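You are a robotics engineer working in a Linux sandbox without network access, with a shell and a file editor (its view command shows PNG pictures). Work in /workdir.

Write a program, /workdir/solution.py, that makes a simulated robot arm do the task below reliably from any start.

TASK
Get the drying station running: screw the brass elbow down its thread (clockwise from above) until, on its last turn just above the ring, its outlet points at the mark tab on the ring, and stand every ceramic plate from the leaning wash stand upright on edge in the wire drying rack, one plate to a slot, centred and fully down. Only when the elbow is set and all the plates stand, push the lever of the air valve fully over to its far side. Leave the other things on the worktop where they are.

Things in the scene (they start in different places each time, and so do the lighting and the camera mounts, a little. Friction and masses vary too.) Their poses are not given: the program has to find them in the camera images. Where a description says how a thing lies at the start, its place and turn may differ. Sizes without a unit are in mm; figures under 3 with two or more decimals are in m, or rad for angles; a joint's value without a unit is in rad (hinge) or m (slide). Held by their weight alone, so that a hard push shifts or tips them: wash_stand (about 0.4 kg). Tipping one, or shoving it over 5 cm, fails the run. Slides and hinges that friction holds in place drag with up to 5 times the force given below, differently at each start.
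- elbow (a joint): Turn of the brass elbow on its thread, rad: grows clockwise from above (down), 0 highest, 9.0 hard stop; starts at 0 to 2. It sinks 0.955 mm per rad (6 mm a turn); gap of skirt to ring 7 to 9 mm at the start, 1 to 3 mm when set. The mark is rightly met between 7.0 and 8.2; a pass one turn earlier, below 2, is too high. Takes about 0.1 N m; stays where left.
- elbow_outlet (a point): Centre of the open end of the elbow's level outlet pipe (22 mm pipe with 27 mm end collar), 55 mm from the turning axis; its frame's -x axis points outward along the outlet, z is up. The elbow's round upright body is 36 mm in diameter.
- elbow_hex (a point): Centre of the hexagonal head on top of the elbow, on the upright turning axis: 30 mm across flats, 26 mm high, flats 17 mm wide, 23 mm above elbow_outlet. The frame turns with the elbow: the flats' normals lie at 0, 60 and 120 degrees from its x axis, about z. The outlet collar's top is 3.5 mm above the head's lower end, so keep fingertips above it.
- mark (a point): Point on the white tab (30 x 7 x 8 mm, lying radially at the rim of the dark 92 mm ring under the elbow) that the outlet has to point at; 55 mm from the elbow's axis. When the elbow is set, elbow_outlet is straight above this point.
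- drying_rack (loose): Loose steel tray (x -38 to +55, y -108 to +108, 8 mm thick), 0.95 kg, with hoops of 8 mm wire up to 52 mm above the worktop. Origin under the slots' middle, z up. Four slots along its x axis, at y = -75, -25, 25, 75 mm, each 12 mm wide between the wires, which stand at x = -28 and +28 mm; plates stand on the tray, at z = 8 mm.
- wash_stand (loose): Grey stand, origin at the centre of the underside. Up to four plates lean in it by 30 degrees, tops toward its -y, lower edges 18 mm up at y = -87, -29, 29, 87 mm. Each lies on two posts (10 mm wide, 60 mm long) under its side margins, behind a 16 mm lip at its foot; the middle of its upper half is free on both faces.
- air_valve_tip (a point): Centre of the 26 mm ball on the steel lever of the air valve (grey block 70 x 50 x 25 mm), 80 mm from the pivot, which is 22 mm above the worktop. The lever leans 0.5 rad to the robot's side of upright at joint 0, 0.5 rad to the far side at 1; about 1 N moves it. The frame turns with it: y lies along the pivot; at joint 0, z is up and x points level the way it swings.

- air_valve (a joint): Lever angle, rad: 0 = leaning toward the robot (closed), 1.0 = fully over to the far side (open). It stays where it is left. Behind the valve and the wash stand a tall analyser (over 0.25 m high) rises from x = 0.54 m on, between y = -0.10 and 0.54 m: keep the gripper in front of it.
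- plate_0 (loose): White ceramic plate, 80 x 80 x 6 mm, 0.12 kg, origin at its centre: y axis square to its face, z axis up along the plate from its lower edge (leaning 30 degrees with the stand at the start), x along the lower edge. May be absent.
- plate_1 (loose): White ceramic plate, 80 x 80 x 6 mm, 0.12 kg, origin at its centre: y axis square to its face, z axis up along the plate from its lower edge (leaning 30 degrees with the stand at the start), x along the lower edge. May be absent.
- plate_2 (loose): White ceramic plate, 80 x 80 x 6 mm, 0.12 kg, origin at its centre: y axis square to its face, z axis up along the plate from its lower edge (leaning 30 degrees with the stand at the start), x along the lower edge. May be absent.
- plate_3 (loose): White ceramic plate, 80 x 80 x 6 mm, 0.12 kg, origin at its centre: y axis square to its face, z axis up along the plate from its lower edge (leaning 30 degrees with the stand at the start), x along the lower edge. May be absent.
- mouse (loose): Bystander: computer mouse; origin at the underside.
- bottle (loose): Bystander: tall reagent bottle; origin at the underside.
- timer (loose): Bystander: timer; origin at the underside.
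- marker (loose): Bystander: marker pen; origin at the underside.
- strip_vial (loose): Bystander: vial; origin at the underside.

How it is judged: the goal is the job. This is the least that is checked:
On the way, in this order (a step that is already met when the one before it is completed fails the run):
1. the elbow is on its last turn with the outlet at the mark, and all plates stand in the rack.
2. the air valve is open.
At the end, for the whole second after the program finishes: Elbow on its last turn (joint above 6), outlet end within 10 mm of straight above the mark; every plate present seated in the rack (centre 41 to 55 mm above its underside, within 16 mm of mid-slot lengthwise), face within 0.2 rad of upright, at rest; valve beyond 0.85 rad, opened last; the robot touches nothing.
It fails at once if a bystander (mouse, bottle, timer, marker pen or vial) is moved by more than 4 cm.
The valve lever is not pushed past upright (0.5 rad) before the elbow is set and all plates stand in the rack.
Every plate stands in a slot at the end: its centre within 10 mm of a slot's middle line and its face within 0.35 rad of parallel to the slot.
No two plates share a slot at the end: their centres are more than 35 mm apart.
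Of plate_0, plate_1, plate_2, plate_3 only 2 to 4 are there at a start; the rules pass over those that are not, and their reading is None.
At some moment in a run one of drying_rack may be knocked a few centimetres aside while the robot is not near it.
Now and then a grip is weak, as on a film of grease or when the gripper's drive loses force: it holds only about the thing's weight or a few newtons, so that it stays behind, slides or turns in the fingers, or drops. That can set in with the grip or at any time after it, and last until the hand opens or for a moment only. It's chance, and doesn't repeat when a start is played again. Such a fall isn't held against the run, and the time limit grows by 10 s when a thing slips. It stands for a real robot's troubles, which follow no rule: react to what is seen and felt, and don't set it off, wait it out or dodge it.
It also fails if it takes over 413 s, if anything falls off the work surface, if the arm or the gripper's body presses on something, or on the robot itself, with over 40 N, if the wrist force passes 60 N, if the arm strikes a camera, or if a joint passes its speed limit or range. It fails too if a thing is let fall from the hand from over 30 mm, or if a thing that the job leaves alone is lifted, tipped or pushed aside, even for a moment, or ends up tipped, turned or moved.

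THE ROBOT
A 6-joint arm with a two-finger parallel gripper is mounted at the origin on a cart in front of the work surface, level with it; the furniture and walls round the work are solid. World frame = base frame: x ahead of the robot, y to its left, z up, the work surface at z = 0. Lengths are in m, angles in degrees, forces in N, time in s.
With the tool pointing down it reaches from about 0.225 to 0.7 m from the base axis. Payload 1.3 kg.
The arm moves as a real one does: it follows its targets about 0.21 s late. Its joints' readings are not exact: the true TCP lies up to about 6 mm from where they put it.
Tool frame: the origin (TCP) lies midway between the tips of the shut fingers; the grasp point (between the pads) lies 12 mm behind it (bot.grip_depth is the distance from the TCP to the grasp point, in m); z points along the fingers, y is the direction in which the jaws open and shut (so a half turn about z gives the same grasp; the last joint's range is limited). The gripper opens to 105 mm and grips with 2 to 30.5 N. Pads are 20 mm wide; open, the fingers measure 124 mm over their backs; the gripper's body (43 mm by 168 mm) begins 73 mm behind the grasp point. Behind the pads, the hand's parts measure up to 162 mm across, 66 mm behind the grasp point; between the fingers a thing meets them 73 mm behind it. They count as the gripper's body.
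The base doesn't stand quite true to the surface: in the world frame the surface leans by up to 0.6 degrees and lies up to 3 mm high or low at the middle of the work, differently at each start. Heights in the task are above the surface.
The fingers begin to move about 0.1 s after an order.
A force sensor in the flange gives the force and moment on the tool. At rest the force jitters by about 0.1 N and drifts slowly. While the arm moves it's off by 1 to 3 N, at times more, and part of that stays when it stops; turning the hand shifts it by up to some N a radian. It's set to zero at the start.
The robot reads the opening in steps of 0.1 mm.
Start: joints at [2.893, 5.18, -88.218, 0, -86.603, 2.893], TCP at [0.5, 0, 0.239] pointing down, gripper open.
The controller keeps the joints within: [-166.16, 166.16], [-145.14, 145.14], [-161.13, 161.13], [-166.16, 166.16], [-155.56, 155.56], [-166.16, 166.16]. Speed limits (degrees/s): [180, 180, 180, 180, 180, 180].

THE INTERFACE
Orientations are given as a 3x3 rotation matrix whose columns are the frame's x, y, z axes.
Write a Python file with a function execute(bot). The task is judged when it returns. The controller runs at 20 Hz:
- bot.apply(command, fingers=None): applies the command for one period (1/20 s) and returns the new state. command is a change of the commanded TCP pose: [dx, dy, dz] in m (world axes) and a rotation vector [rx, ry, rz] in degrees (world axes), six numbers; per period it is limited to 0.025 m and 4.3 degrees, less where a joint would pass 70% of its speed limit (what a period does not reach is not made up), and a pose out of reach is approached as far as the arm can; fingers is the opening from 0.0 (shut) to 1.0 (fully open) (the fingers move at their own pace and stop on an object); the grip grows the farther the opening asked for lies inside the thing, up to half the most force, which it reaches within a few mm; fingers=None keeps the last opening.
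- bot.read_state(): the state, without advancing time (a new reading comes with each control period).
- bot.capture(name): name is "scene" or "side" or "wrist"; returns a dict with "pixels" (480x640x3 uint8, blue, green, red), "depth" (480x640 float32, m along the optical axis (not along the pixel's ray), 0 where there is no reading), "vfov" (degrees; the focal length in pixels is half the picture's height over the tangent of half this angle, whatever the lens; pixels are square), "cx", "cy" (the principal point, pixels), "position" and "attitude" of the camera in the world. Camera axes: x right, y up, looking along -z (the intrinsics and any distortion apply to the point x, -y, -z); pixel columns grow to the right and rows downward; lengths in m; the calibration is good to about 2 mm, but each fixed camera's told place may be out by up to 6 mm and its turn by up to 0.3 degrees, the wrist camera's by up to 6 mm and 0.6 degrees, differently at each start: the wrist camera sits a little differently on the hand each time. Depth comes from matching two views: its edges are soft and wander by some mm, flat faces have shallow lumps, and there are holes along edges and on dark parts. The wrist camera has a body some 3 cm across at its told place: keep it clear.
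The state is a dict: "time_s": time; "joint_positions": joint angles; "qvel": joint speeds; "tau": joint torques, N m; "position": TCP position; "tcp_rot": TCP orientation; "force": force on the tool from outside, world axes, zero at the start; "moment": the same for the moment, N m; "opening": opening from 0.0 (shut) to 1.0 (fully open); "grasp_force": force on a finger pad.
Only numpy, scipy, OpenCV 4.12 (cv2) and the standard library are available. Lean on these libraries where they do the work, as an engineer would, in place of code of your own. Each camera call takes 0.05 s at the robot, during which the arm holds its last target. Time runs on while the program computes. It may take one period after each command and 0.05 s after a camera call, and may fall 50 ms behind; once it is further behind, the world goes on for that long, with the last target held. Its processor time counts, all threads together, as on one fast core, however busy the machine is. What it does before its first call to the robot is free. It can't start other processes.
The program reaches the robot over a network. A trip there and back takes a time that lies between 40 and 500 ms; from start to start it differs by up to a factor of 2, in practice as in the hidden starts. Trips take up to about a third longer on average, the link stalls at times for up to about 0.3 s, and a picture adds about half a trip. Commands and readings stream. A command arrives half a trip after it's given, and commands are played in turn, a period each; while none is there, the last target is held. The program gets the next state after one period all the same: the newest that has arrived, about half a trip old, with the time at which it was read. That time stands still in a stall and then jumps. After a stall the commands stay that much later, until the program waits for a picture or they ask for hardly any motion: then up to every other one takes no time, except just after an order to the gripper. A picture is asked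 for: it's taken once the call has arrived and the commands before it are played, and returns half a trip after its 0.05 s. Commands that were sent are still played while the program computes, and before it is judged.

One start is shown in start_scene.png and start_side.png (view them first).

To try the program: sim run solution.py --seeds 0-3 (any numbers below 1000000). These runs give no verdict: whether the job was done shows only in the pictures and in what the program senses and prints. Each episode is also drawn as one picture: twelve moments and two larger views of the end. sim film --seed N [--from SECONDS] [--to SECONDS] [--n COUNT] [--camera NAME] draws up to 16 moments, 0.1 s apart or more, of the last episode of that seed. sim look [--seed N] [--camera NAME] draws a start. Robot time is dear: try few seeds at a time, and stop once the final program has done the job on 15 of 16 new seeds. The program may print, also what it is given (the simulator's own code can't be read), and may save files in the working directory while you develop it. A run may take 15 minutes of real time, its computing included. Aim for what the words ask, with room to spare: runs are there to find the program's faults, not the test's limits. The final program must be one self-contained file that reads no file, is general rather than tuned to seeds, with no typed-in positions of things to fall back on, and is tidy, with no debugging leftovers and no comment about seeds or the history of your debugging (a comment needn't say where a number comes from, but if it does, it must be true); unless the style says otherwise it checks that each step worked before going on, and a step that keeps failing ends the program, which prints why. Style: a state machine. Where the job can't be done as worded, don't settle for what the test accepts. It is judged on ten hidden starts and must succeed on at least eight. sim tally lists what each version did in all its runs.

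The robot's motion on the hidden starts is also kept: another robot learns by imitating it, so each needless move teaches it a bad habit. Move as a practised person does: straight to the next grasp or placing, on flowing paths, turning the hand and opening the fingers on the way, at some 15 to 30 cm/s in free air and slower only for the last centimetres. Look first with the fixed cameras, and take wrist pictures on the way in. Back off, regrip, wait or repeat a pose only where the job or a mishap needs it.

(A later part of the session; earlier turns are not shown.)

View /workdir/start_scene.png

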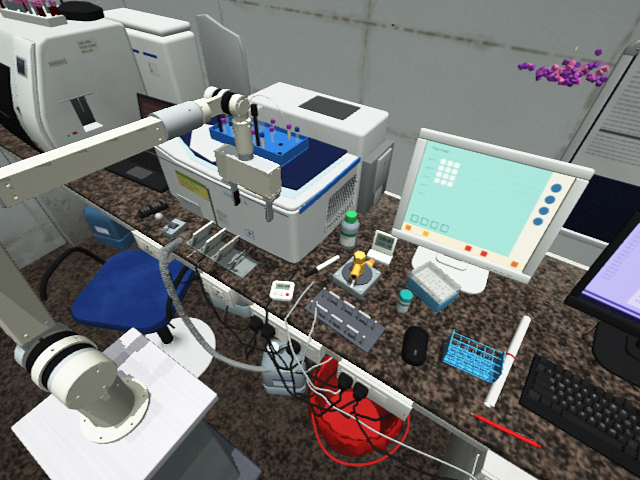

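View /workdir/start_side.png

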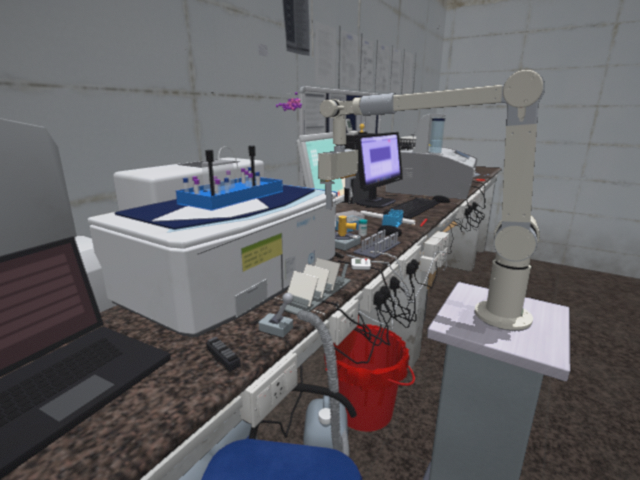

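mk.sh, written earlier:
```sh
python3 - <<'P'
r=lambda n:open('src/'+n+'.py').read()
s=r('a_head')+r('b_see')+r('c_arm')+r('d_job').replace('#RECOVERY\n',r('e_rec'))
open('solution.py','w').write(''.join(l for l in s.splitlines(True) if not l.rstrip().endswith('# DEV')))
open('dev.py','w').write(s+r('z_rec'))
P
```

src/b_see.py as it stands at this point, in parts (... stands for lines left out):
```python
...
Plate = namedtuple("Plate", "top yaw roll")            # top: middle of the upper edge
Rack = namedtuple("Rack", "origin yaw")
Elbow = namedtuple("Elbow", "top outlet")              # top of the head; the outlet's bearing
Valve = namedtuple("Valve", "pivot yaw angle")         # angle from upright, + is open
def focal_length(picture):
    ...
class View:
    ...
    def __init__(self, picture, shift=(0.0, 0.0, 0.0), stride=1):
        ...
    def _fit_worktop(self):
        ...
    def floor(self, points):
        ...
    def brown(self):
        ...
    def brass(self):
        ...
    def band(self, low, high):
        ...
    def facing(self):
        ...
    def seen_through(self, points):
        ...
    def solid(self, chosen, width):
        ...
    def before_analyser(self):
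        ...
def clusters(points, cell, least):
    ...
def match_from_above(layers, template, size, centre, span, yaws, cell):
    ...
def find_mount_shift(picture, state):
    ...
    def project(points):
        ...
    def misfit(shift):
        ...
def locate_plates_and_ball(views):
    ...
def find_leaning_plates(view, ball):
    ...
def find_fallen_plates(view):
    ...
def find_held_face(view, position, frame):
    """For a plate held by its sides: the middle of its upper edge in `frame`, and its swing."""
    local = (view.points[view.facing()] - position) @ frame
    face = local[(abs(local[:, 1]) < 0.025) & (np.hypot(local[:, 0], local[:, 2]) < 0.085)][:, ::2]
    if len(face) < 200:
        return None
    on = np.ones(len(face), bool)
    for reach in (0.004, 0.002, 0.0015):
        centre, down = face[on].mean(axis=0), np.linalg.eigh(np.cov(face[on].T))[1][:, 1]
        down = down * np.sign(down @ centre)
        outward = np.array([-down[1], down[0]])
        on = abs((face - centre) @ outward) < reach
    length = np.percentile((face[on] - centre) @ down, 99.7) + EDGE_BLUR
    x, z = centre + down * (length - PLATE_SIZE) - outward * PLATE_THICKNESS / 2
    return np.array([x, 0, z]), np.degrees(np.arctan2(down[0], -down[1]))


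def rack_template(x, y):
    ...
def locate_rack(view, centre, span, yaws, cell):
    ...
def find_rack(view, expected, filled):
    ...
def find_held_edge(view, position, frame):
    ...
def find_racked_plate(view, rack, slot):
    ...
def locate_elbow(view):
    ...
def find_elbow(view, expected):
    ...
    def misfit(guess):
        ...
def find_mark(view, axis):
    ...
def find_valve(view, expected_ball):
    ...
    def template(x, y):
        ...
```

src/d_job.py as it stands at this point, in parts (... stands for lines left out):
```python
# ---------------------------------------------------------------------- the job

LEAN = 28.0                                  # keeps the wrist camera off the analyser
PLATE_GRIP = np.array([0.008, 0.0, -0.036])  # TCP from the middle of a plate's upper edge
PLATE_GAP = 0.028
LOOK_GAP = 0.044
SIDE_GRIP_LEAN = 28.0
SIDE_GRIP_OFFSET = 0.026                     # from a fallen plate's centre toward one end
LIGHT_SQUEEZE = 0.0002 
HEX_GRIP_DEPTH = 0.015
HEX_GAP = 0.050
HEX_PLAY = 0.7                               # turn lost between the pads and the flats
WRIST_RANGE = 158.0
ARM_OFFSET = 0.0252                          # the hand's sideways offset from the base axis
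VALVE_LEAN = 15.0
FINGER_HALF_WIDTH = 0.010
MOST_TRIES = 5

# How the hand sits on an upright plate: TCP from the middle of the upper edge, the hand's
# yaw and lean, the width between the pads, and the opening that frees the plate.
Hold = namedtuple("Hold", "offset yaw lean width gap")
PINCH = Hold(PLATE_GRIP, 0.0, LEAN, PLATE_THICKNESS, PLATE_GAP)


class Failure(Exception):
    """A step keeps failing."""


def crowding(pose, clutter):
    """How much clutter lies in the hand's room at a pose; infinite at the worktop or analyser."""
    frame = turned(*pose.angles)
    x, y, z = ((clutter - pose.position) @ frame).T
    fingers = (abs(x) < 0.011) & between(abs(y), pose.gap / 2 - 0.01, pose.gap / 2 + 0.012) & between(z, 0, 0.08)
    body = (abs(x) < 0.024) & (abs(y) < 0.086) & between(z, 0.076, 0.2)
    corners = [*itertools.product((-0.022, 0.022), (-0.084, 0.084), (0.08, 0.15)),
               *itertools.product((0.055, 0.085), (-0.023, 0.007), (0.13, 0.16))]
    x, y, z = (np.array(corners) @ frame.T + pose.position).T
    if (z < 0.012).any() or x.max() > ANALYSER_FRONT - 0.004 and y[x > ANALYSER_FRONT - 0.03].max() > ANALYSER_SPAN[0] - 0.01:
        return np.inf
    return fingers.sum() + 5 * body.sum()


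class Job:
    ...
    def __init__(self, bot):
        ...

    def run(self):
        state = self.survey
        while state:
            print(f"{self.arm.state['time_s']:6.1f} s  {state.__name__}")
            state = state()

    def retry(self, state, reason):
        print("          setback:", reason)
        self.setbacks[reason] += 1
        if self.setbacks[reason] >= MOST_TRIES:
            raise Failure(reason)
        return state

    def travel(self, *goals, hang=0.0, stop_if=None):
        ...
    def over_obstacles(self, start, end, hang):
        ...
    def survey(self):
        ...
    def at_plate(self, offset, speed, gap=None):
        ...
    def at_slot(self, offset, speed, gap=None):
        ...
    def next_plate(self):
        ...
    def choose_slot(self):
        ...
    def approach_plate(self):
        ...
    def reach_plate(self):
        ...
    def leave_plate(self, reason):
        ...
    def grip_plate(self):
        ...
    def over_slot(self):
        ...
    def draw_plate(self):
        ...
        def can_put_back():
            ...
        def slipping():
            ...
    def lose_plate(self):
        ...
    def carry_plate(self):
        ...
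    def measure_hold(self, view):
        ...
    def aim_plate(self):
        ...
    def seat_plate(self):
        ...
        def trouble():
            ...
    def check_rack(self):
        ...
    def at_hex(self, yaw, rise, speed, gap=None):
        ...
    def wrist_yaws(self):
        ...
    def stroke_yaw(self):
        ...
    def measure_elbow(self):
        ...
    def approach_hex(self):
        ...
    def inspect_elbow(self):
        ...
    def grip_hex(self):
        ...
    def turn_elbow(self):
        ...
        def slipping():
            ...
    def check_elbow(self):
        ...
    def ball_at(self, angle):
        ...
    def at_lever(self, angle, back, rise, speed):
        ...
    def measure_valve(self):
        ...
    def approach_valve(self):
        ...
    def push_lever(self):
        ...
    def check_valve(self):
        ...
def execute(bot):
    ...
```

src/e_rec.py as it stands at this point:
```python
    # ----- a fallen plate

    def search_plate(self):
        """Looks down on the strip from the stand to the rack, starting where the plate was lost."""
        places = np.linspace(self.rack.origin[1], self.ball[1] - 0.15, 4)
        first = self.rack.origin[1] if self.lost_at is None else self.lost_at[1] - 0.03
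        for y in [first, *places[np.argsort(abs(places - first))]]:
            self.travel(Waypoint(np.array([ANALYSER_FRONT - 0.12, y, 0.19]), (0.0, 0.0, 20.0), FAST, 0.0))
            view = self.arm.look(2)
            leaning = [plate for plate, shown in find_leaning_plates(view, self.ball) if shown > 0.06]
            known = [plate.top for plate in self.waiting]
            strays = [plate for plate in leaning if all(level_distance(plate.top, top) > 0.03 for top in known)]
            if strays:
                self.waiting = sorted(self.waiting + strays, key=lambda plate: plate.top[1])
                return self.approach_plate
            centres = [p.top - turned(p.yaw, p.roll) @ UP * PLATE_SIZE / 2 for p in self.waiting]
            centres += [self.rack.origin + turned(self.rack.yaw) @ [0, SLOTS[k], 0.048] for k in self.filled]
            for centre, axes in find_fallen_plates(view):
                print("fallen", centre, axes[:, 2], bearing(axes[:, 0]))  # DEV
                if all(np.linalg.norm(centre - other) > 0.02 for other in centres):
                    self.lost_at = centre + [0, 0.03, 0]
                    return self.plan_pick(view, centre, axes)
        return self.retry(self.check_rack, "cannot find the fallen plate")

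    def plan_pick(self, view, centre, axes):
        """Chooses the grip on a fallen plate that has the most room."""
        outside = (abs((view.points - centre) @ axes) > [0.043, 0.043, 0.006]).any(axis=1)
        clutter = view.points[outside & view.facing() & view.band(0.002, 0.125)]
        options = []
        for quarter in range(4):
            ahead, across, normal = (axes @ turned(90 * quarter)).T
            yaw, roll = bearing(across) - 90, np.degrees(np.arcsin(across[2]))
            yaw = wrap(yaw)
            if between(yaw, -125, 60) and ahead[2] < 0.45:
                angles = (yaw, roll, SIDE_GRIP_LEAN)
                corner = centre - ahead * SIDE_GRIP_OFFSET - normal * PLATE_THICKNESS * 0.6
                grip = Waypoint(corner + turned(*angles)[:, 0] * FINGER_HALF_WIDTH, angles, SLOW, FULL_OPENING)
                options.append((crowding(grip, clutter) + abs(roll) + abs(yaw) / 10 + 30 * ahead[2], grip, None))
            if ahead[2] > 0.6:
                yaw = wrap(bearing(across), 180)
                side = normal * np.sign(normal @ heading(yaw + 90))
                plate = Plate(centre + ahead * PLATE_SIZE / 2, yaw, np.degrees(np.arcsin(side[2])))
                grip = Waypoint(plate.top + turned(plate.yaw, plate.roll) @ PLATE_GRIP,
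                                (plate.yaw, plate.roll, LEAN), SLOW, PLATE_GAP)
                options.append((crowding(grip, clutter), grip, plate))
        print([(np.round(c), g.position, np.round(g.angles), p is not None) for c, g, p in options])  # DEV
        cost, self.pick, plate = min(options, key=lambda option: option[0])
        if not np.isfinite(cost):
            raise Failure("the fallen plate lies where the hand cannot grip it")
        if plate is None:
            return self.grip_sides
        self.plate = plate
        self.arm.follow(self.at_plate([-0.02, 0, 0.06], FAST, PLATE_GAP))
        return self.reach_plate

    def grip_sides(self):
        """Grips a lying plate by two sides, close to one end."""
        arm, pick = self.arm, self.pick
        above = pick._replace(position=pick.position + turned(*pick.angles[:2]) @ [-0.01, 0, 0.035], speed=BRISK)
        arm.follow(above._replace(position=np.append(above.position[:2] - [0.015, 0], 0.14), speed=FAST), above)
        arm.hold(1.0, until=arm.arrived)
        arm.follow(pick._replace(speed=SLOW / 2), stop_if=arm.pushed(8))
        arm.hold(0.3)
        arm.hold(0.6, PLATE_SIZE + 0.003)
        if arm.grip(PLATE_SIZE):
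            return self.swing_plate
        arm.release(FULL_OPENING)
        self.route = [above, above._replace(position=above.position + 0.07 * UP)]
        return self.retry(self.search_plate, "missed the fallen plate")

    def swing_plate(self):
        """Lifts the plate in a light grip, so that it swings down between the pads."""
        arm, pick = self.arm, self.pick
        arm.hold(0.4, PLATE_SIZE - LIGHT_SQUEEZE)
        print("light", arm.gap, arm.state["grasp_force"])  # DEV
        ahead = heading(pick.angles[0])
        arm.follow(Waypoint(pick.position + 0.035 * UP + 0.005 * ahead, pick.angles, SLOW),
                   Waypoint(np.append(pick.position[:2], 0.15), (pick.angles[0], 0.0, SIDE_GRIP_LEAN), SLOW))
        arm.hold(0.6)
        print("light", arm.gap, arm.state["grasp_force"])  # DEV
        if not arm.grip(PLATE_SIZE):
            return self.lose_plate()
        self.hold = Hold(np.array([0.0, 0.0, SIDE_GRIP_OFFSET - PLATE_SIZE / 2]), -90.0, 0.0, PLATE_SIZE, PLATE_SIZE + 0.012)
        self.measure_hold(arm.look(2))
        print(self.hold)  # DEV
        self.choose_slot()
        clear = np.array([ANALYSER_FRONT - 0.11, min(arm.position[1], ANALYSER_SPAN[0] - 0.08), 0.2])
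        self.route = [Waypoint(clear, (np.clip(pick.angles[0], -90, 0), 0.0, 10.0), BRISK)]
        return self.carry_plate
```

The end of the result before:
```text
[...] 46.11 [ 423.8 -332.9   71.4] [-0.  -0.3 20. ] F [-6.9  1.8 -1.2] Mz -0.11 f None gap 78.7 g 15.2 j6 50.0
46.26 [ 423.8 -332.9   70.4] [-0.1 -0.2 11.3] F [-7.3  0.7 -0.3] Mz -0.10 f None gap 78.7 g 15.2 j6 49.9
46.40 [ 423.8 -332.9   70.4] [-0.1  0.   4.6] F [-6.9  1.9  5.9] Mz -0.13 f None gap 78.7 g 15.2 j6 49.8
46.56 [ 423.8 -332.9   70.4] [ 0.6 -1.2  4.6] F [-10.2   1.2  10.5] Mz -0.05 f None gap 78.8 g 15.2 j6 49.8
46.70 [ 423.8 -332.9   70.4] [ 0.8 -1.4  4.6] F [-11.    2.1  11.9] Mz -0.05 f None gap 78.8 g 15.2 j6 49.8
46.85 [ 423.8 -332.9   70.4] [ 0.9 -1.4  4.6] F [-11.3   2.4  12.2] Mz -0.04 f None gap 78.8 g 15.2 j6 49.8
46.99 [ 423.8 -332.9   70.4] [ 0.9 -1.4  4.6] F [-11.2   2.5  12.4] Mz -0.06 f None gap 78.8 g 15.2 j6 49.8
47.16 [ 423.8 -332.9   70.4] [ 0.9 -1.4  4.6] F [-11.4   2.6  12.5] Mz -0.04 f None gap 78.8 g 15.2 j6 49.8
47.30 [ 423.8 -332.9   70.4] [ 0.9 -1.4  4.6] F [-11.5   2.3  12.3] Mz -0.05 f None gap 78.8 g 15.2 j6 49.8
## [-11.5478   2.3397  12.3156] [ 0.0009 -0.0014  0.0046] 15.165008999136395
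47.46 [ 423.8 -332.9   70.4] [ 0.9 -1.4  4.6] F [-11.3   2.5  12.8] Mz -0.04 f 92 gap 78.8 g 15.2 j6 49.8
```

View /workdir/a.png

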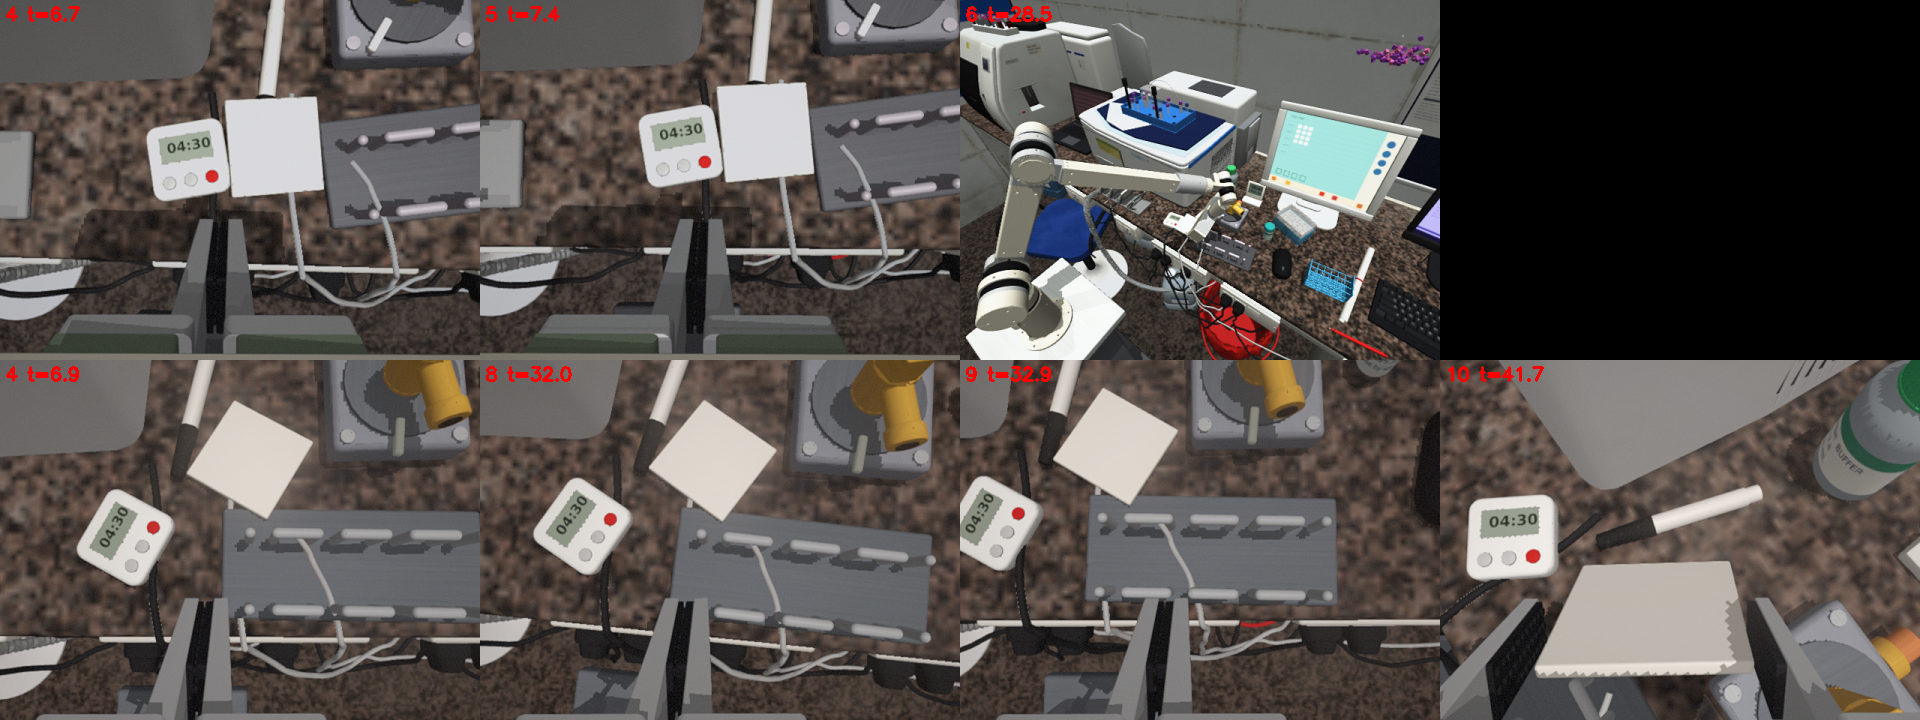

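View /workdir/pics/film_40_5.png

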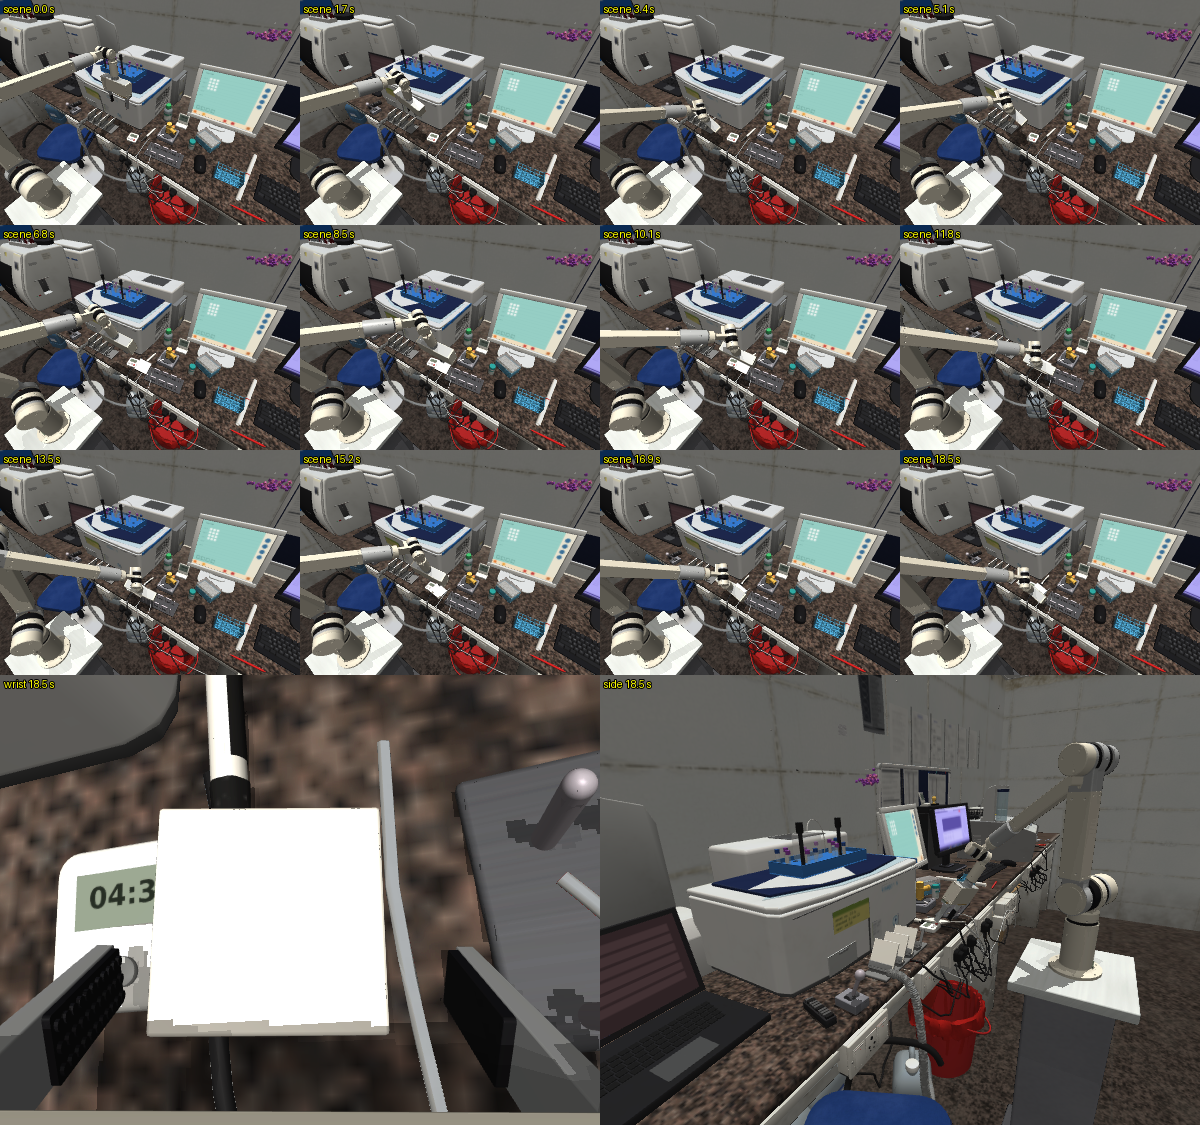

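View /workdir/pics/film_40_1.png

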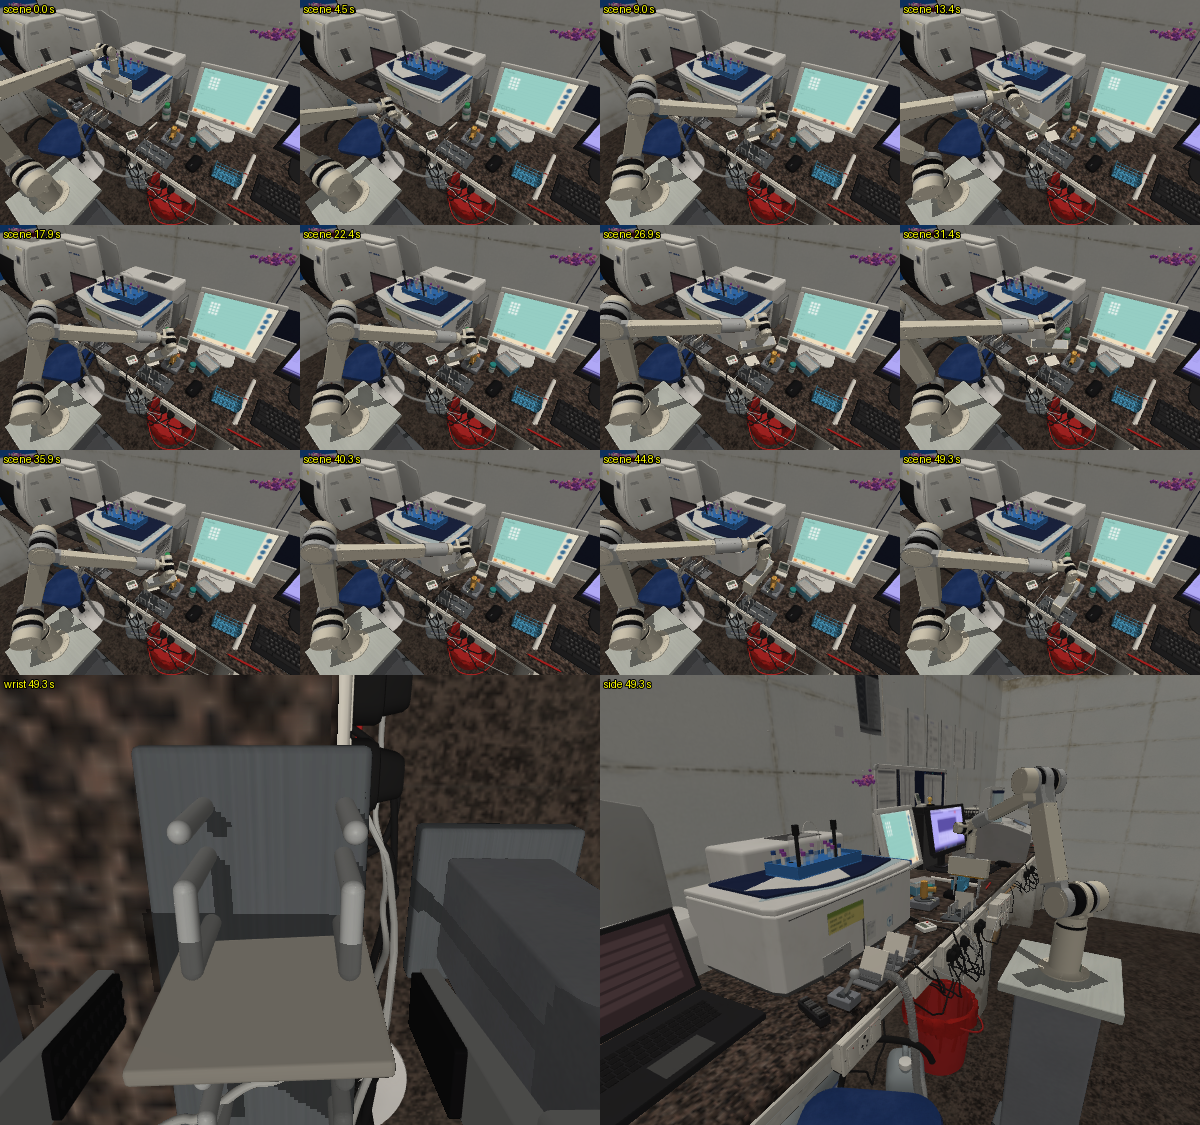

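```bash
cd /workdir; python3 - <<'E'
s=open('src/b_see.py').read()
s=s.replace('''    length = np.percentile((face[on] - centre) @ down, 99.7) + EDGE_BLUR
    x, z = centre + down * (length - PLATE_SIZE) - outward * PLATE_THICKNESS / 2
''','''    upper_end = np.percentile((face[on] - centre) @ down, 0.3) - EDGE_BLUR / 2
    x, z = centre + down * upper_end - outward * PLATE_THICKNESS / 2
''')
open('src/b_see.py','w').write(s)
s=open('src/d_job.py').read()
s=s.replace("SIDE_GRIP_LEAN = 28.0\n","SIDE_GAP = 0.094\n")
s=s.replace("LIGHT_SQUEEZE = 0.0002 ","LIGHT_SQUEEZE = 0.0002                       # gives a grip of about 3 N")
s=s.replace("pose.gap / 2 - 0.01, pose.gap / 2 + 0.012","pose.gap / 2 - 0.004, pose.gap / 2 + 0.011 + z / 8")
s=s.replace("def retry(self, state, reason):","def retry(self, state, reason, most=MOST_TRIES):").replace(">= MOST_TRIES",">= most")
s=s.replace("PINCH = Hold(PLATE_GRIP, 0.0, LEAN, PLATE_THICKNESS, PLATE_GAP)\n","""PINCH = Hold(PLATE_GRIP, 0.0, LEAN, PLATE_THICKNESS, PLATE_GAP)
BY_SIDES = Hold(UP * (SIDE_GRIP_OFFSET - PLATE_SIZE / 2), -90.0, 0.0, PLATE_SIZE, SIDE_GAP)
""")
open('src/d_job.py','w').write(s)
s=open('src/e_rec.py').read()
a=s.index("        for quarter in range(4)");b=s.index("        print([(np")
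s=s[:a]+'''        for quarter in range(4):
            ahead, across, normal = (axes @ turned(90 * quarter)).T
            yaw, roll = wrap(bearing(across) - 90), np.degrees(np.arcsin(across[2]))
            if between(yaw, -125, 110) and ahead[2] < 0.45:
                corner = centre - ahead * SIDE_GRIP_OFFSET - normal * PLATE_THICKNESS * 0.6
                for lean in (LEAN, 15.0, 0.0):
                    tip = corner + turned(yaw, roll, lean)[:, 0] * FINGER_HALF_WIDTH * lean / LEAN
                    grip = Waypoint(tip, (yaw, roll, lean), CREEP / 2, SIDE_GAP)
                    awkward = abs(roll) + abs(yaw) / 10 + 30 * ahead[2]
                    options.append((crowding(grip, clutter) + awkward, grip, None))
            if ahead[2] > 0.6:
                yaw = wrap(bearing(across), 180)
                side = normal * np.sign(normal @ heading(yaw + 90))
                plate = Plate(centre + ahead * PLATE_SIZE / 2, yaw, np.degrees(np.arcsin(side[2])))
                grip = Waypoint(plate.top + turned(plate.yaw, plate.roll) @ PLATE_GRIP,
                                (plate.yaw, plate.roll, LEAN), SLOW, PLATE_GAP)
                options.append((crowding(grip, clutter), grip, plate))
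'''+s[b:]
s=s.replace("        cost, self.pick, plate = min(options, key=lambda option: option[0])","        cost, self.pick, plate = min(options, key=lambda option: option[0], default=(np.inf, None, None))")
s=s.replace("print([(np.round(c), g.position, np.round(g.angles), p is not None) for c, g, p in options])","print([(np.round(c), np.round(g.angles), p is not None) for c, g, p in options if c < 1e9])")
s=s.replace('"cannot find the fallen plate")','"cannot find the fallen plate", most=2)')
a=s.index("    def grip_sides")
s=s[:a]+'''    def grip_sides(self):
        """Grips a lying plate by two sides, close to one end."""
        arm, pick = self.arm, self.pick
        above = pick._replace(position=pick.position + turned(*pick.angles) @ UP * 0.05, speed=BRISK)
        high = above._replace(position=np.append(above.position[:2], 0.15), speed=FAST)
        arm.follow(high, above)
        arm.hold(1.0, until=arm.arrived)
        touching = arm.pushed(5)
        if not arm.follow(pick, stop_if=touching):
            arm.follow(pick._replace(position=arm.state["position"] + 0.001 * UP, speed=BRISK))
        arm.hold(0.5, PLATE_SIZE + 0.003)
        if arm.grip(PLATE_SIZE):
            return self.swing_plate
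        arm.release(SIDE_GAP)
        self.route = [above, high]
        return self.retry(self.search_plate, "missed the fallen plate")

    def swing_plate(self):
        """Lifts the plate in a light grip, so that it swings down between the pads."""
        arm, (position, (yaw, _, _), _, _) = self.arm, self.pick
        arm.hold(0.5, PLATE_SIZE - LIGHT_SQUEEZE)
        arm.follow(Waypoint(position + 0.04 * UP, self.pick.angles, SLOW),
                   Waypoint(np.append(position[:2], 0.16), (yaw, 0.0, LEAN), SLOW))
        arm.hold(0.6)
        print("light", arm.gap, arm.state["grasp_force"])  # DEV
        if not arm.grip(PLATE_SIZE):
            return self.lose_plate()
        self.hold = BY_SIDES
        self.measure_hold(arm.look(2))
        print(self.hold)  # DEV
        self.choose_slot()
        clear = np.array([ANALYSER_FRONT - 0.11, min(position[1], ANALYSER_SPAN[0] - 0.08), 0.2])
        self.route = [Waypoint(clear, (np.clip(yaw, -90, 0), 0.0, 10.0), BRISK)]
        return self.carry_plate

'''
open('src/e_rec.py','w').write(s)
E
sh mk.sh; sim run dev.py --seeds 12-19 > run.log; grep -v "^ *[0-9.]* s  " run.log | cut -c1-260
```

```text
seed 12: ran (59.63 s, 0.62 s of it while the program computed)
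  peaks (forces smoothed over 0.04 s; joint_speed as a share of its limit): {'wrist_N': 10.12, 'joint_speed': 0.59}
  printed:
    [(array([0.4597, 0.0136, 0.0875]), -1.4, 0.076), (array([0.4625, 0.0706, 0.0864]), -1.7, 0.045), (array([0.4626, 0.1283, 0.0856]), -2.2, 0.075), (array([0.464 , 0.186 , 0.0848]), -1.7, 0.077)]
    Rack(origin=array([ 0.4732, -0.2856,  0.0036]), yaw=-6.077621051418922) True Hold(offset=array([ 0.0066,  0.    , -0.0353]), yaw=0.0, lean=27.723558232775268, width=0.006, gap=0.028) 0 15.235327184200287
    [-0.8101  0.0278 -1.7655] [-0.0001  0.0001  0.003 ] 15.235518515110016
    [(array([0.4612, 0.0702, 0.0873]), -1.5, 0.078), (array([0.4706, 0.1271, 0.0863]), -1.7, 0.064), (array([0.4653, 0.185 , 0.0854]), -2.4, 0.077)]
    Rack(origin=array([ 0.487 , -0.2657,  0.0036]), yaw=-6.5983133413672705) True Hold(offset=array([ 0.0063,  0.    , -0.0356]), yaw=0.0, lean=27.642444812773572, width=0.006, gap=0.028) 1 15.235337913036346
    [-0.2087  0.1464 -1.2595] [0.0001 0.0004 0.0027] 15.235759913921356
    [(array([0.4633, 0.1263, 0.0874]), -1.7, 0.077), (array([0.4676, 0.1832, 0.0864]), -1.7, 0.058)]
    Rack(origin=array([ 0.488 , -0.2649,  0.0042]), yaw=-6.324946671313608) True Hold(offset=array([ 0.0064,  0.    , -0.0356]), yaw=0.0, lean=27.77121286928085, width=0.006, gap=0.028) 2 15.243811011314392
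    [-0.5003  0.3423 -0.892 ] [-0.0001  0.0001  0.0036] 15.24419367313385
    [(array([0.4659, 0.1827, 0.0876]), -1.8, 0.077)]
    Rack(origin=array([ 0.489 , -0.2649,  0.0046]), yaw=-6.205124773533262) True Hold(offset=array([ 0.0061,  0.    , -0.0355]), yaw=0.0, lean=27.35497705907869, width=0.006, gap=0.028) 3 15.245804786682129
    [-0.0082  0.1399 -1.2596] [-0.0001  0.0001  0.0034] 15.24647444486618
    Rack(origin=array([ 0.4883, -0.2648,  0.0042]), yaw=-6.53167638701288) {0: array([-0.0013,  0.0087, -0.0003]), 1: array([-0.0029,  0.    , -0.0001]), 2: array([-0.0027, -0.0003, -0.0005]), 3: array([-0.0015, -0.002 , -0.0008])} [ 0.5738 -0.2868  0.0462]
    Elbow(top=array([ 0.6194, -0.3149,  0.122 ]), outlet=148.1703690430045) 359.81330680608175 148.35706223692273 False
    Elbow(top=array([ 0.6196, -0.3151,  0.1161]), outlet=148.61847924066777) 0.38563692069266153 148.2328423199751 False
    Valve(pivot=array([0.453 , 0.3775, 0.0244]), yaw=-7, angle=-26.713744935714768)
    Valve(pivot=array([0.4511, 0.3776, 0.0239]), yaw=-5, angle=27.88634555871348)
    done: plates racked, elbow set, valve open
    key 46425
seed 13: ran (42.42 s, 0.39 s of it while the program computed)
  peaks (forces smoothed over 0.04 s; joint_speed as a share of its limit): {'wrist_N': 8.36, 'joint_speed': 0.6}
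  printed:
    [(array([0.4749, 0.0737, 0.0891]), -5.1, 0.079), (array([0.4797, 0.1309, 0.088 ]), -5.1, 0.048)]
    Rack(origin=array([ 0.4894, -0.2839,  0.004 ]), yaw=-13.476337226639306) True Hold(offset=array([ 0.0075,  0.    , -0.0357]), yaw=0.0, lean=28.17995428758511, width=0.006, gap=0.028) 2 15.236922204494476
    [-0.8016  1.7305 -2.8488] [-0.0001  0.0001  0.0036] 15.237130522727966
    [(array([0.48  , 0.1284, 0.0898]), -5.4, 0.076)]
    Rack(origin=array([ 0.4897, -0.2836,  0.0047]), yaw=-13.54251298174295) True Hold(offset=array([ 0.0073,  0.    , -0.0354]), yaw=0.0, lean=28.24157627836253, width=0.006, gap=0.028) 3 15.246971547603607
    [-1.0614  1.5559 -2.6012] [-0.0001  0.0001  0.0039] 15.247212052345276
    Rack(origin=array([ 0.4899, -0.2841,  0.0041]), yaw=-13.583061577238785) {0: None, 1: None, 2: array([-0.0003, -0.0006, -0.0004]), 3: array([-0.0019, -0.0018, -0.0011])} [ 0.5964 -0.2839  0.0454]
    Elbow(top=array([ 0.6302, -0.3244,  0.1192]), outlet=135.23415498628404) 365.46411660643685 129.77003837984716 False
    Elbow(top=array([ 0.6296, -0.3233,  0.113 ]), outlet=130.91544382003448) 0.816628602616845 130.09881521741764 False
    Valve(pivot=array([0.4778, 0.3794, 0.0287]), yaw=10, angle=-24.711016046420895)
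    Valve(pivot=array([0.4775, 0.3797, 0.028 ]), yaw=12, angle=28.168169931406013)
    done: plates racked, elbow set, valve open
    key 44428
seed 14: ran (61.69 s, 0.57 s of it while the program computed)
  peaks (forces smoothed over 0.04 s; joint_speed as a share of its limit): {'wrist_N': 8.93, 'joint_speed': 0.46}
  printed:
    [(array([0.4745, 0.0453, 0.0873]), -0.8, 0.078), (array([0.4767, 0.1024, 0.0863]), -0.8, 0.047), (array([0.4741, 0.1595, 0.0851]), -0.2, 0.076), (array([0.4748, 0.2176, 0.0846]), -0.4, 0.077)]
    Rack(origin=array([ 0.4692, -0.3273,  0.0032]), yaw=0.9187825118030484) True Hold(offset=array([ 0.0078,  0.    , -0.0352]), yaw=0.0, lean=28.106898553333338, width=0.006, gap=0.028) 0 15.226914882659912
    [-0.3692  0.2074 -0.4898] [-0.0001  0.0001  0.0032] 15.227006077766418
    [(array([0.4747, 0.1016, 0.0873]), -0.2, 0.077), (array([0.4816, 0.1584, 0.0861]), -1.0, 0.063), (array([0.4759, 0.2157, 0.0851]), -1.0, 0.074)]
    Rack(origin=array([ 0.4693, -0.3271,  0.0034]), yaw=0.8817787924599486) True Hold(offset=array([ 0.0067,  0.    , -0.0352]), yaw=0.0, lean=27.256948399378963, width=0.006, gap=0.028) 1 15.237129628658295
    [ 0.0746  0.3979 -1.2554] [-0.0001  0.0001  0.004 ] 15.23730844259262
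    [(array([0.4756, 0.1584, 0.0876]), -0.5, 0.076), (array([0.476 , 0.2151, 0.0865]), -0.5, 0.059)]
    Rack(origin=array([ 0.4771, -0.3514,  0.004 ]), yaw=0.88511178501737) True Hold(offset=array([ 0.007 ,  0.    , -0.0352]), yaw=0.0, lean=27.641470234174136, width=0.006, gap=0.028) 2 15.24320125579834
    [ 0.8121  0.212  -1.5216] [-0.0001  0.0001  0.0036] 15.243783295154572
    [(array([0.4769, 0.2152, 0.0877]), -0.9, 0.076)]
    Rack(origin=array([ 0.4773, -0.3514,  0.0042]), yaw=0.8430402212148665) True Hold(offset=array([ 0.0075,  0.    , -0.035 ]), yaw=0.0, lean=27.619030002577702, width=0.006, gap=0.028) 3 15.244367122650146
    [ 0.2281 -0.3142 -1.3034] [-0.0001  0.0001  0.0026] 15.245022475719452
    Rack(origin=array([ 0.477 , -0.3544,  0.0039]), yaw=0.7951677723808406) {0: array([-0.0005,  0.0111, -0.0002]), 1: array([-0.0021,  0.0104, -0.0006]), 2: array([-0.0013,  0.0027, -0.0008]), 3: array([-0.0007,  0.0014, -0.0012])} [ 0.5723 -0.3228  0.0451]
    Elbow(top=array([ 0.6204, -0.2998,  0.1217]), outlet=-146.1159170888728) 368.3378375982916 -154.45375468716443 False
    Elbow(top=array([ 0.6201, -0.3001,  0.1157]), outlet=-154.39582332746562) 0.1934585540856517 -154.58928188155127 False
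    Valve(pivot=array([0.482 , 0.4065, 0.0252]), yaw=5, angle=-24.758990332669615)
    Valve(pivot=array([0.4827, 0.4065, 0.0244]), yaw=5, angle=27.39023379137369)
    done: plates racked, elbow set, valve open
    key 37384
seed 15: ran (44.19 s, 0.51 s of it while the program computed)
  peaks (forces smoothed over 0.04 s; joint_speed as a share of its limit): {'wrist_N': 14.0, 'joint_speed': 0.51}
  printed:
    [(array([0.4578, 0.1069, 0.0877]), -0.4, 0.078), (array([0.4592, 0.164 , 0.0872]), -0.4, 0.05)]
    Rack(origin=array([ 0.483 , -0.3295, -0.0009]), yaw=-2.094799155737336) True Hold(offset=array([ 0.0067,  0.    , -0.0359]), yaw=0.0, lean=28.254121630558334, width=0.006, gap=0.028) 2 15.248176753520966
    [-0.1698 -0.4146  0.44  ] [-0.0001  0.0001  0.0039] 15.248140096664429
    [(array([0.4586, 0.1633, 0.0883]), -0.1, 0.077)]
    Rack(origin=array([ 0.4832, -0.3294, -0.0008]), yaw=-2.235054802327456) True Hold(offset=array([ 0.0062,  0.    , -0.036 ]), yaw=0.0, lean=28.01585192637809, width=0.006, gap=0.028) 3 15.249071717262268
    [-0.3512 -0.1901  0.4458] [-0.0001  0.0001  0.0032] 15.24930328130722
    Rack(origin=array([ 0.4833, -0.3293, -0.0008]), yaw=-2.312010983604815) {0: None, 1: None, 2: array([-0.001 ,  0.0001, -0.0003]), 3: array([-0.0014, -0.0013,  0.0002])} [ 0.5935 -0.2367  0.0398]
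    Elbow(top=array([ 0.6388, -0.2552,  0.1178]), outlet=-168.3938995877439) 392.881214884942 158.72488552731417 158.72488552731417
    Elbow(top=array([ 0.6404, -0.2546,  0.1115]), outlet=159.64943215086763) -0.2329427849604997 159.88237493582812 False
    Valve(pivot=array([0.4558, 0.4395, 0.0282]), yaw=-13, angle=-27.17310360641349)
    Valve(pivot=array([0.456 , 0.4398, 0.0283]), yaw=-13, angle=27.93666048337808)
    done: plates racked, elbow set, valve open
    key 15421
seed 16: ran (59.89 s, 0.61 s of it while the program computed)
  peaks (forces smoothed over 0.04 s; joint_speed as a share of its limit): {'wrist_N': 9.42, 'joint_speed': 0.48}
  printed:
    [(array([0.4623, 0.0167, 0.09  ]), 2.1, 0.077), (array([0.4599, 0.0737, 0.0884]), 2.1, 0.053), (array([0.4586, 0.1314, 0.0873]), 2.2, 0.075), (array([0.4567, 0.1892, 0.0862]), 2.1, 0.076)]
    Rack(origin=array([ 0.4572, -0.2932,  0.0058]), yaw=-1.7619289506636249) True Hold(offset=array([ 0.0059,  0.    , -0.0354]), yaw=0.0, lean=28.1573489915092, width=0.006, gap=0.028) 0 15.235216319561005
    [ 0.154  -0.5035 -0.9524] [-0.0001  0.0001  0.0027] 15.235565900802612
    [(array([0.4598, 0.0724, 0.0896]), 1.8, 0.077), (array([0.4624, 0.13  , 0.0884]), 2.2, 0.068), (array([0.4563, 0.1874, 0.087 ]), 1.5, 0.078)]
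    Rack(origin=array([ 0.4568, -0.2929,  0.0061]), yaw=-1.8280731219036175) True Hold(offset=array([ 0.0056,  0.    , -0.0356]), yaw=0.0, lean=28.497750695586053, width=0.006, gap=0.028) 1 15.220761895179749
    [ 0.0931 -0.091  -0.3086] [-0.0001  0.0001  0.0024] 15.221287608146667
    [(array([0.4598, 0.1273, 0.0898]), 1.8, 0.079), (array([0.4654, 0.1848, 0.0885]), 1.3, 0.062)]
    Rack(origin=array([ 0.4572, -0.2927,  0.0068]), yaw=-2.046746424961667) True Hold(offset=array([ 0.0069,  0.    , -0.0355]), yaw=0.0, lean=28.120256100206497, width=0.006, gap=0.028) 2 15.225222408771515
    [ 0.0179 -0.0449 -0.8327] [-0.0001  0.0001  0.0037] 15.225857198238373
    [(array([0.4585, 0.1826, 0.09  ]), 1.7, 0.078)]
    Rack(origin=array([ 0.4574, -0.2931,  0.0075]), yaw=-2.2448452357335102) True Hold(offset=array([ 0.0072,  0.    , -0.0355]), yaw=0.0, lean=27.77835937461409, width=0.006, gap=0.028) 3 15.249378383159637
    [-0.0434 -0.2129  0.1587] [-0.0001  0.0001  0.0029] 15.249860286712646
    Rack(origin=array([ 0.4572, -0.2961,  0.0066]), yaw=-2.0034012416908866) {0: array([-0.0012,  0.0033,  0.0006]), 1: array([-0.0019,  0.0033, -0.    ]), 2: array([-0.0016,  0.0026, -0.0007]), 3: array([-0.0009,  0.002 , -0.0017])} [ 0.5841 -0.2453  0.0462]
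    Elbow(top=array([ 0.6341, -0.2665,  0.1236]), outlet=175.70231935024933) 378.8121999832849 156.89011936696437 156.89011936696437
    Elbow(top=array([ 0.6344, -0.266 ,  0.1173]), outlet=157.53116646151298) -0.07388678287190942 157.6050532443849 False
    Valve(pivot=array([0.4587, 0.3709, 0.0273]), yaw=0, angle=-29.230062998501406)
    Valve(pivot=array([0.4568, 0.3713, 0.027 ]), yaw=1, angle=29.14178559903748)
    done: plates racked, elbow set, valve open
    key 33208
seed 17: ran (50.28 s, 0.43 s of it while the program computed)
  peaks (forces smoothed over 0.04 s; joint_speed as a share of its limit): {'wrist_N': 8.13, 'joint_speed': 0.44}
  printed:
    [(array([0.4532, 0.0132, 0.0899]), -5.2, 0.077), (array([0.4588, 0.0697, 0.0888]), -5.2, 0.058), (array([0.4681, 0.1841, 0.0879]), -5.4, 0.075)]
    Rack(origin=array([ 0.4905, -0.3169,  0.0026]), yaw=2.9660787380037252) True Hold(offset=array([ 0.0065,  0.    , -0.0361]), yaw=0.0, lean=28.272094048080554, width=0.006, gap=0.028) 1 15.219356417655945
    [ 0.7727  0.0062 -0.931 ] [-0.0001  0.0001  0.0032] 15.2195343375206
    [(array([0.4573, 0.0674, 0.0904]), -5.9, 0.076), (array([0.469 , 0.1812, 0.0891]), -5.7, 0.075)]
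    Rack(origin=array([ 0.4904, -0.3164,  0.0031]), yaw=2.847448847408784) True Hold(offset=array([ 0.0065,  0.    , -0.0358]), yaw=0.0, lean=27.41777665117797, width=0.006, gap=0.028) 2 15.249862968921661
    [ 0.6985  0.277  -0.5383] [-0.0001  0.0001  0.0029] 15.250022113323212
    [(array([0.4703, 0.1798, 0.0923]), -6.7, 0.076)]
    Rack(origin=array([ 0.4733, -0.3386,  0.0039]), yaw=2.9906021004825996) True Hold(offset=array([ 0.0066,  0.    , -0.0352]), yaw=0.0, lean=27.988235161853773, width=0.006, gap=0.028) 3 15.24448961019516
    [0.6077 0.2033 0.2102] [-0.0001  0.0001  0.0026] 15.245063602924347
    Rack(origin=array([ 0.473 , -0.3382,  0.0027]), yaw=2.7313625139115203) {0: None, 1: array([-0.0011, -0.0016, -0.0005]), 2: array([-0.0011, -0.0032, -0.0005]), 3: array([-0.0023, -0.0032, -0.0007])} [ 0.5993 -0.2416  0.0437]
    Elbow(top=array([ 0.6482, -0.2383,  0.1208]), outlet=166.37141981775315) 342.5609610466978 -176.18954122894462 False
    Elbow(top=array([ 0.6479, -0.2368,  0.1151]), outlet=-176.24814336663403) -1.7870900863113945 -174.46105328032263 False
    Valve(pivot=array([0.4757, 0.3896, 0.0321]), yaw=3, angle=-26.220168919940523)
    Valve(pivot=array([0.4755, 0.3899, 0.0316]), yaw=3, angle=27.925005514052742)
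    done: plates racked, elbow set, valve open
    key 41748
seed 18: ran (51.91 s, 0.75 s of it while the program computed)
  peaks (forces smoothed over 0.04 s; joint_speed as a share of its limit): {'wrist_N': 7.93, 'joint_speed': 0.42}
  printed:
    [(array([0.4657, 0.1084, 0.0884]), 1.8, 0.076), (array([0.4642, 0.1659, 0.0876]), 1.5, 0.045), (array([0.4615, 0.2235, 0.0867]), 1.5, 0.078)]
    Rack(origin=array([ 0.4821, -0.3307,  0.0016]), yaw=-2.1644021355614997) True Hold(offset=array([ 0.0074,  0.    , -0.034 ]), yaw=0.0, lean=31.250450886274564, width=0.006, gap=0.028) 1 14.714915156364441
    [ 1.8348 -0.6201 -1.8002] [-0.0001  0.0001  0.0029] 14.715110510587692
    [(array([0.4642, 0.1639, 0.0885]), 1.7, 0.077), (array([0.4693, 0.2212, 0.0877]), 1.3, 0.066)]
    Rack(origin=array([ 0.4821, -0.3307,  0.002 ]), yaw=-2.160464424186927) True Hold(offset=array([ 0.0069,  0.    , -0.0361]), yaw=0.0, lean=27.49344268795548, width=0.006, gap=0.028) 2 15.2438485622406
    [ 2.0252 -0.2697 -1.1112] [-0.0001  0.0001  0.0026] 15.244327783584595
    [(array([0.4634, 0.2199, 0.0889]), 1.1, 0.077)]
    Rack(origin=array([ 0.5112, -0.3291,  0.0026]), yaw=-1.4803571878970938) True Hold(offset=array([ 0.0068,  0.    , -0.036 ]), yaw=0.0, lean=27.308517174151, width=0.006, gap=0.028) 3 15.249528586864471
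    [ 1.518  -0.0949 -2.0491] [0.0001 0.0004 0.0031] 15.24962067604065
    Rack(origin=array([ 0.512 , -0.3295,  0.0023]), yaw=-1.1426478093969124) {0: None, 1: array([-0.0074, -0.0003,  0.0001]), 2: array([-0.0053, -0.0009,  0.0001]), 3: array([0.0319, 0.0051, 0.004 ])} [ 0.5742 -0.2367  0.0438]
              setback: a plate does not sit well in its slot
    Rack(origin=array([ 0.512 , -0.3303,  0.0029]), yaw=-1.1215195715319157) True Hold(offset=array([ 0.008,  0.   , -0.036]), yaw=0.0, lean=28.0, width=0.006, gap=0.028) 3 15.249907672405243
    [ 1.5584 -0.0842 -0.5375] [-0.0001  0.0001  0.0037] 15.24998277425766
    Rack(origin=array([ 0.5118, -0.3297,  0.0024]), yaw=-1.2530666581407213) {0: None, 1: array([-0.0065, -0.0002,  0.    ]), 2: array([-0.0051, -0.0002, -0.    ]), 3: array([0.0319, 0.0055, 0.0047])} [ 0.5742 -0.2369  0.0438]
              setback: a plate does not sit well in its slot
              setback: missed the plate
    Rack(origin=array([ 0.512 , -0.3295,  0.0022]), yaw=-1.0974192448049438) {0: None, 1: array([-0.0059, -0.0012,  0.0005]), 2: array([-0.005 , -0.001 ,  0.0001]), 3: array([0.032 , 0.005 , 0.0061])} [ 0.5733 -0.2368  0.0441]
              setback: a plate does not sit well in its slot
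              setback: missed the plate
    Rack(origin=array([ 0.5118, -0.3302,  0.0022]), yaw=-1.2949372309119342) {0: None, 1: array([-0.0055, -0.0003,  0.0004]), 2: array([-0.0042, -0.0005,  0.0001]), 3: array([0.0319, 0.006 , 0.006 ])} [ 0.5738 -0.237   0.0439]
              setback: a plate does not sit well in its slot
              setback: missed the plate
    Rack(origin=array([ 0.5118, -0.3296,  0.0022]), yaw=-1.2134811182640974) {0: None, 1: array([-0.0048, -0.0009,  0.0005]), 2: array([-0.0054, -0.0009,  0.    ]), 3: array([0.032 , 0.0053, 0.0059])} [ 0.5733 -0.237   0.0437]
              setback: a plate does not sit well in its slot
    stopped: a plate does not sit well in its slot
    key 35419
seed 19: ran (45.01 s, 0.67 s of it while the program computed)
  peaks (forces smoothed over 0.04 s; joint_speed as a share of its limit): {'wrist_N': 11.81, 'joint_speed': 0.39}
  printed:
    [(array([0.477 , 0.1252, 0.0882]), 1.4, 0.079), (array([0.4778, 0.1825, 0.0877]), 1.4, 0.043)]
    Rack(origin=array([ 0.4737, -0.3224, -0.0002]), yaw=-7.068773359824359) True Hold(offset=array([ 0.0076,  0.    , -0.0356]), yaw=0.0, lean=27.462331216697553, width=0.006, gap=0.028) 2 15.22178828716278
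    [-0.2411  0.5437 -1.6508] [-0.0001  0.0001  0.0033] 15.222216546535492
    [(array([0.4762, 0.1809, 0.0885]), 0.6, 0.076)]
    Rack(origin=array([ 0.5065, -0.3002,  0.0006]), yaw=-7.046772547196439) True Hold(offset=array([ 0.0083,  0.    , -0.0359]), yaw=0.0, lean=27.77976805505394, width=0.006, gap=0.028) 3 15.216573178768158
    [ 0.241   0.3948 -1.2863] [-0.      0.0002  0.0023] 15.216844975948334
    Rack(origin=array([ 0.5073, -0.2999,  0.0005]), yaw=-7.174641635119522) {0: None, 1: None, 2: array([0.032 , 0.0064, 0.005 ]), 3: array([-0.0019, -0.0017,  0.0002])} [ 0.5811 -0.2504  0.0427]
              setback: a plate does not sit well in its slot
    Rack(origin=array([ 0.5076, -0.2997,  0.0003]), yaw=-6.887292320195365) True Hold(offset=array([ 0.008,  0.   , -0.036]), yaw=0.0, lean=28.0, width=0.006, gap=0.028) 2 15.232519805431366
    [-1.7096  1.4707 10.2416] [ 0.0027 -0.0017  0.0048] 15.252090990543365
    Rack(origin=array([ 0.5072, -0.3001,  0.0003]), yaw=-6.9813969656159225) {0: None, 1: None, 2: array([0.0319, 0.0041, 0.0009]), 3: array([-0.0011, -0.0018,  0.0001])} [ 0.5814 -0.2506  0.0424]
              setback: a plate does not sit well in its slot
              setback: missed the plate
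    Rack(origin=array([ 0.5051, -0.2997,  0.0001]), yaw=-5.975792473182167) {0: None, 1: None, 2: array([0.0319, 0.0017, 0.0003]), 3: array([-0.0003, -0.0023,  0.0002])} [ 0.581  -0.2503  0.0423]
              setback: a plate does not sit well in its slot
              setback: missed the plate
    Rack(origin=array([ 0.5013, -0.2999, -0.    ]), yaw=-4.955452538867527) {0: None, 1: None, 2: array([-0.0328, -0.0028,  0.    ]), 3: array([-0.    , -0.0031,  0.0004])} [ 0.5812 -0.2507  0.0422]
              setback: a plate does not sit well in its slot
    Rack(origin=array([ 0.5036, -0.3001,  0.0001]), yaw=-5.375592306467998) True Hold(offset=array([ 0.0055,  0.    , -0.034 ]), yaw=0.0, lean=27.634443221860934, width=0.006, gap=0.028) 2 15.243076086044312
    [ 0.0056  0.2866 -1.2482] [-0.0001  0.0001  0.0028] 15.24343192577362
    Rack(origin=array([ 0.5042, -0.3002,  0.0002]), yaw=-5.565098128160723) {0: None, 1: None, 2: array([0.0319, 0.0021, 0.0003]), 3: array([ 0.0001,  0.0061, -0.0002])} [ 0.581  -0.2508  0.0425]
              setback: a plate does not sit well in its slot
    stopped: a plate does not sit well in its slot
    key 35326
seed 12 drawn, picture: /workdir/pics/film_48_12.png
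seed 13 drawn, picture: /workdir/pics/film_48_13.png
seed 14 drawn, picture: /workdir/pics/film_48_14.png
seed 15 drawn, picture: /workdir/pics/film_48_15.png
seed 16 drawn, picture: /workdir/pics/film_48_16.png
seed 17 drawn, picture: /workdir/pics/film_48_17.png
seed 18 drawn, picture: /workdir/pics/film_48_18.png
seed 19 drawn, picture: /workdir/pics/film_48_19.png
8 run
```

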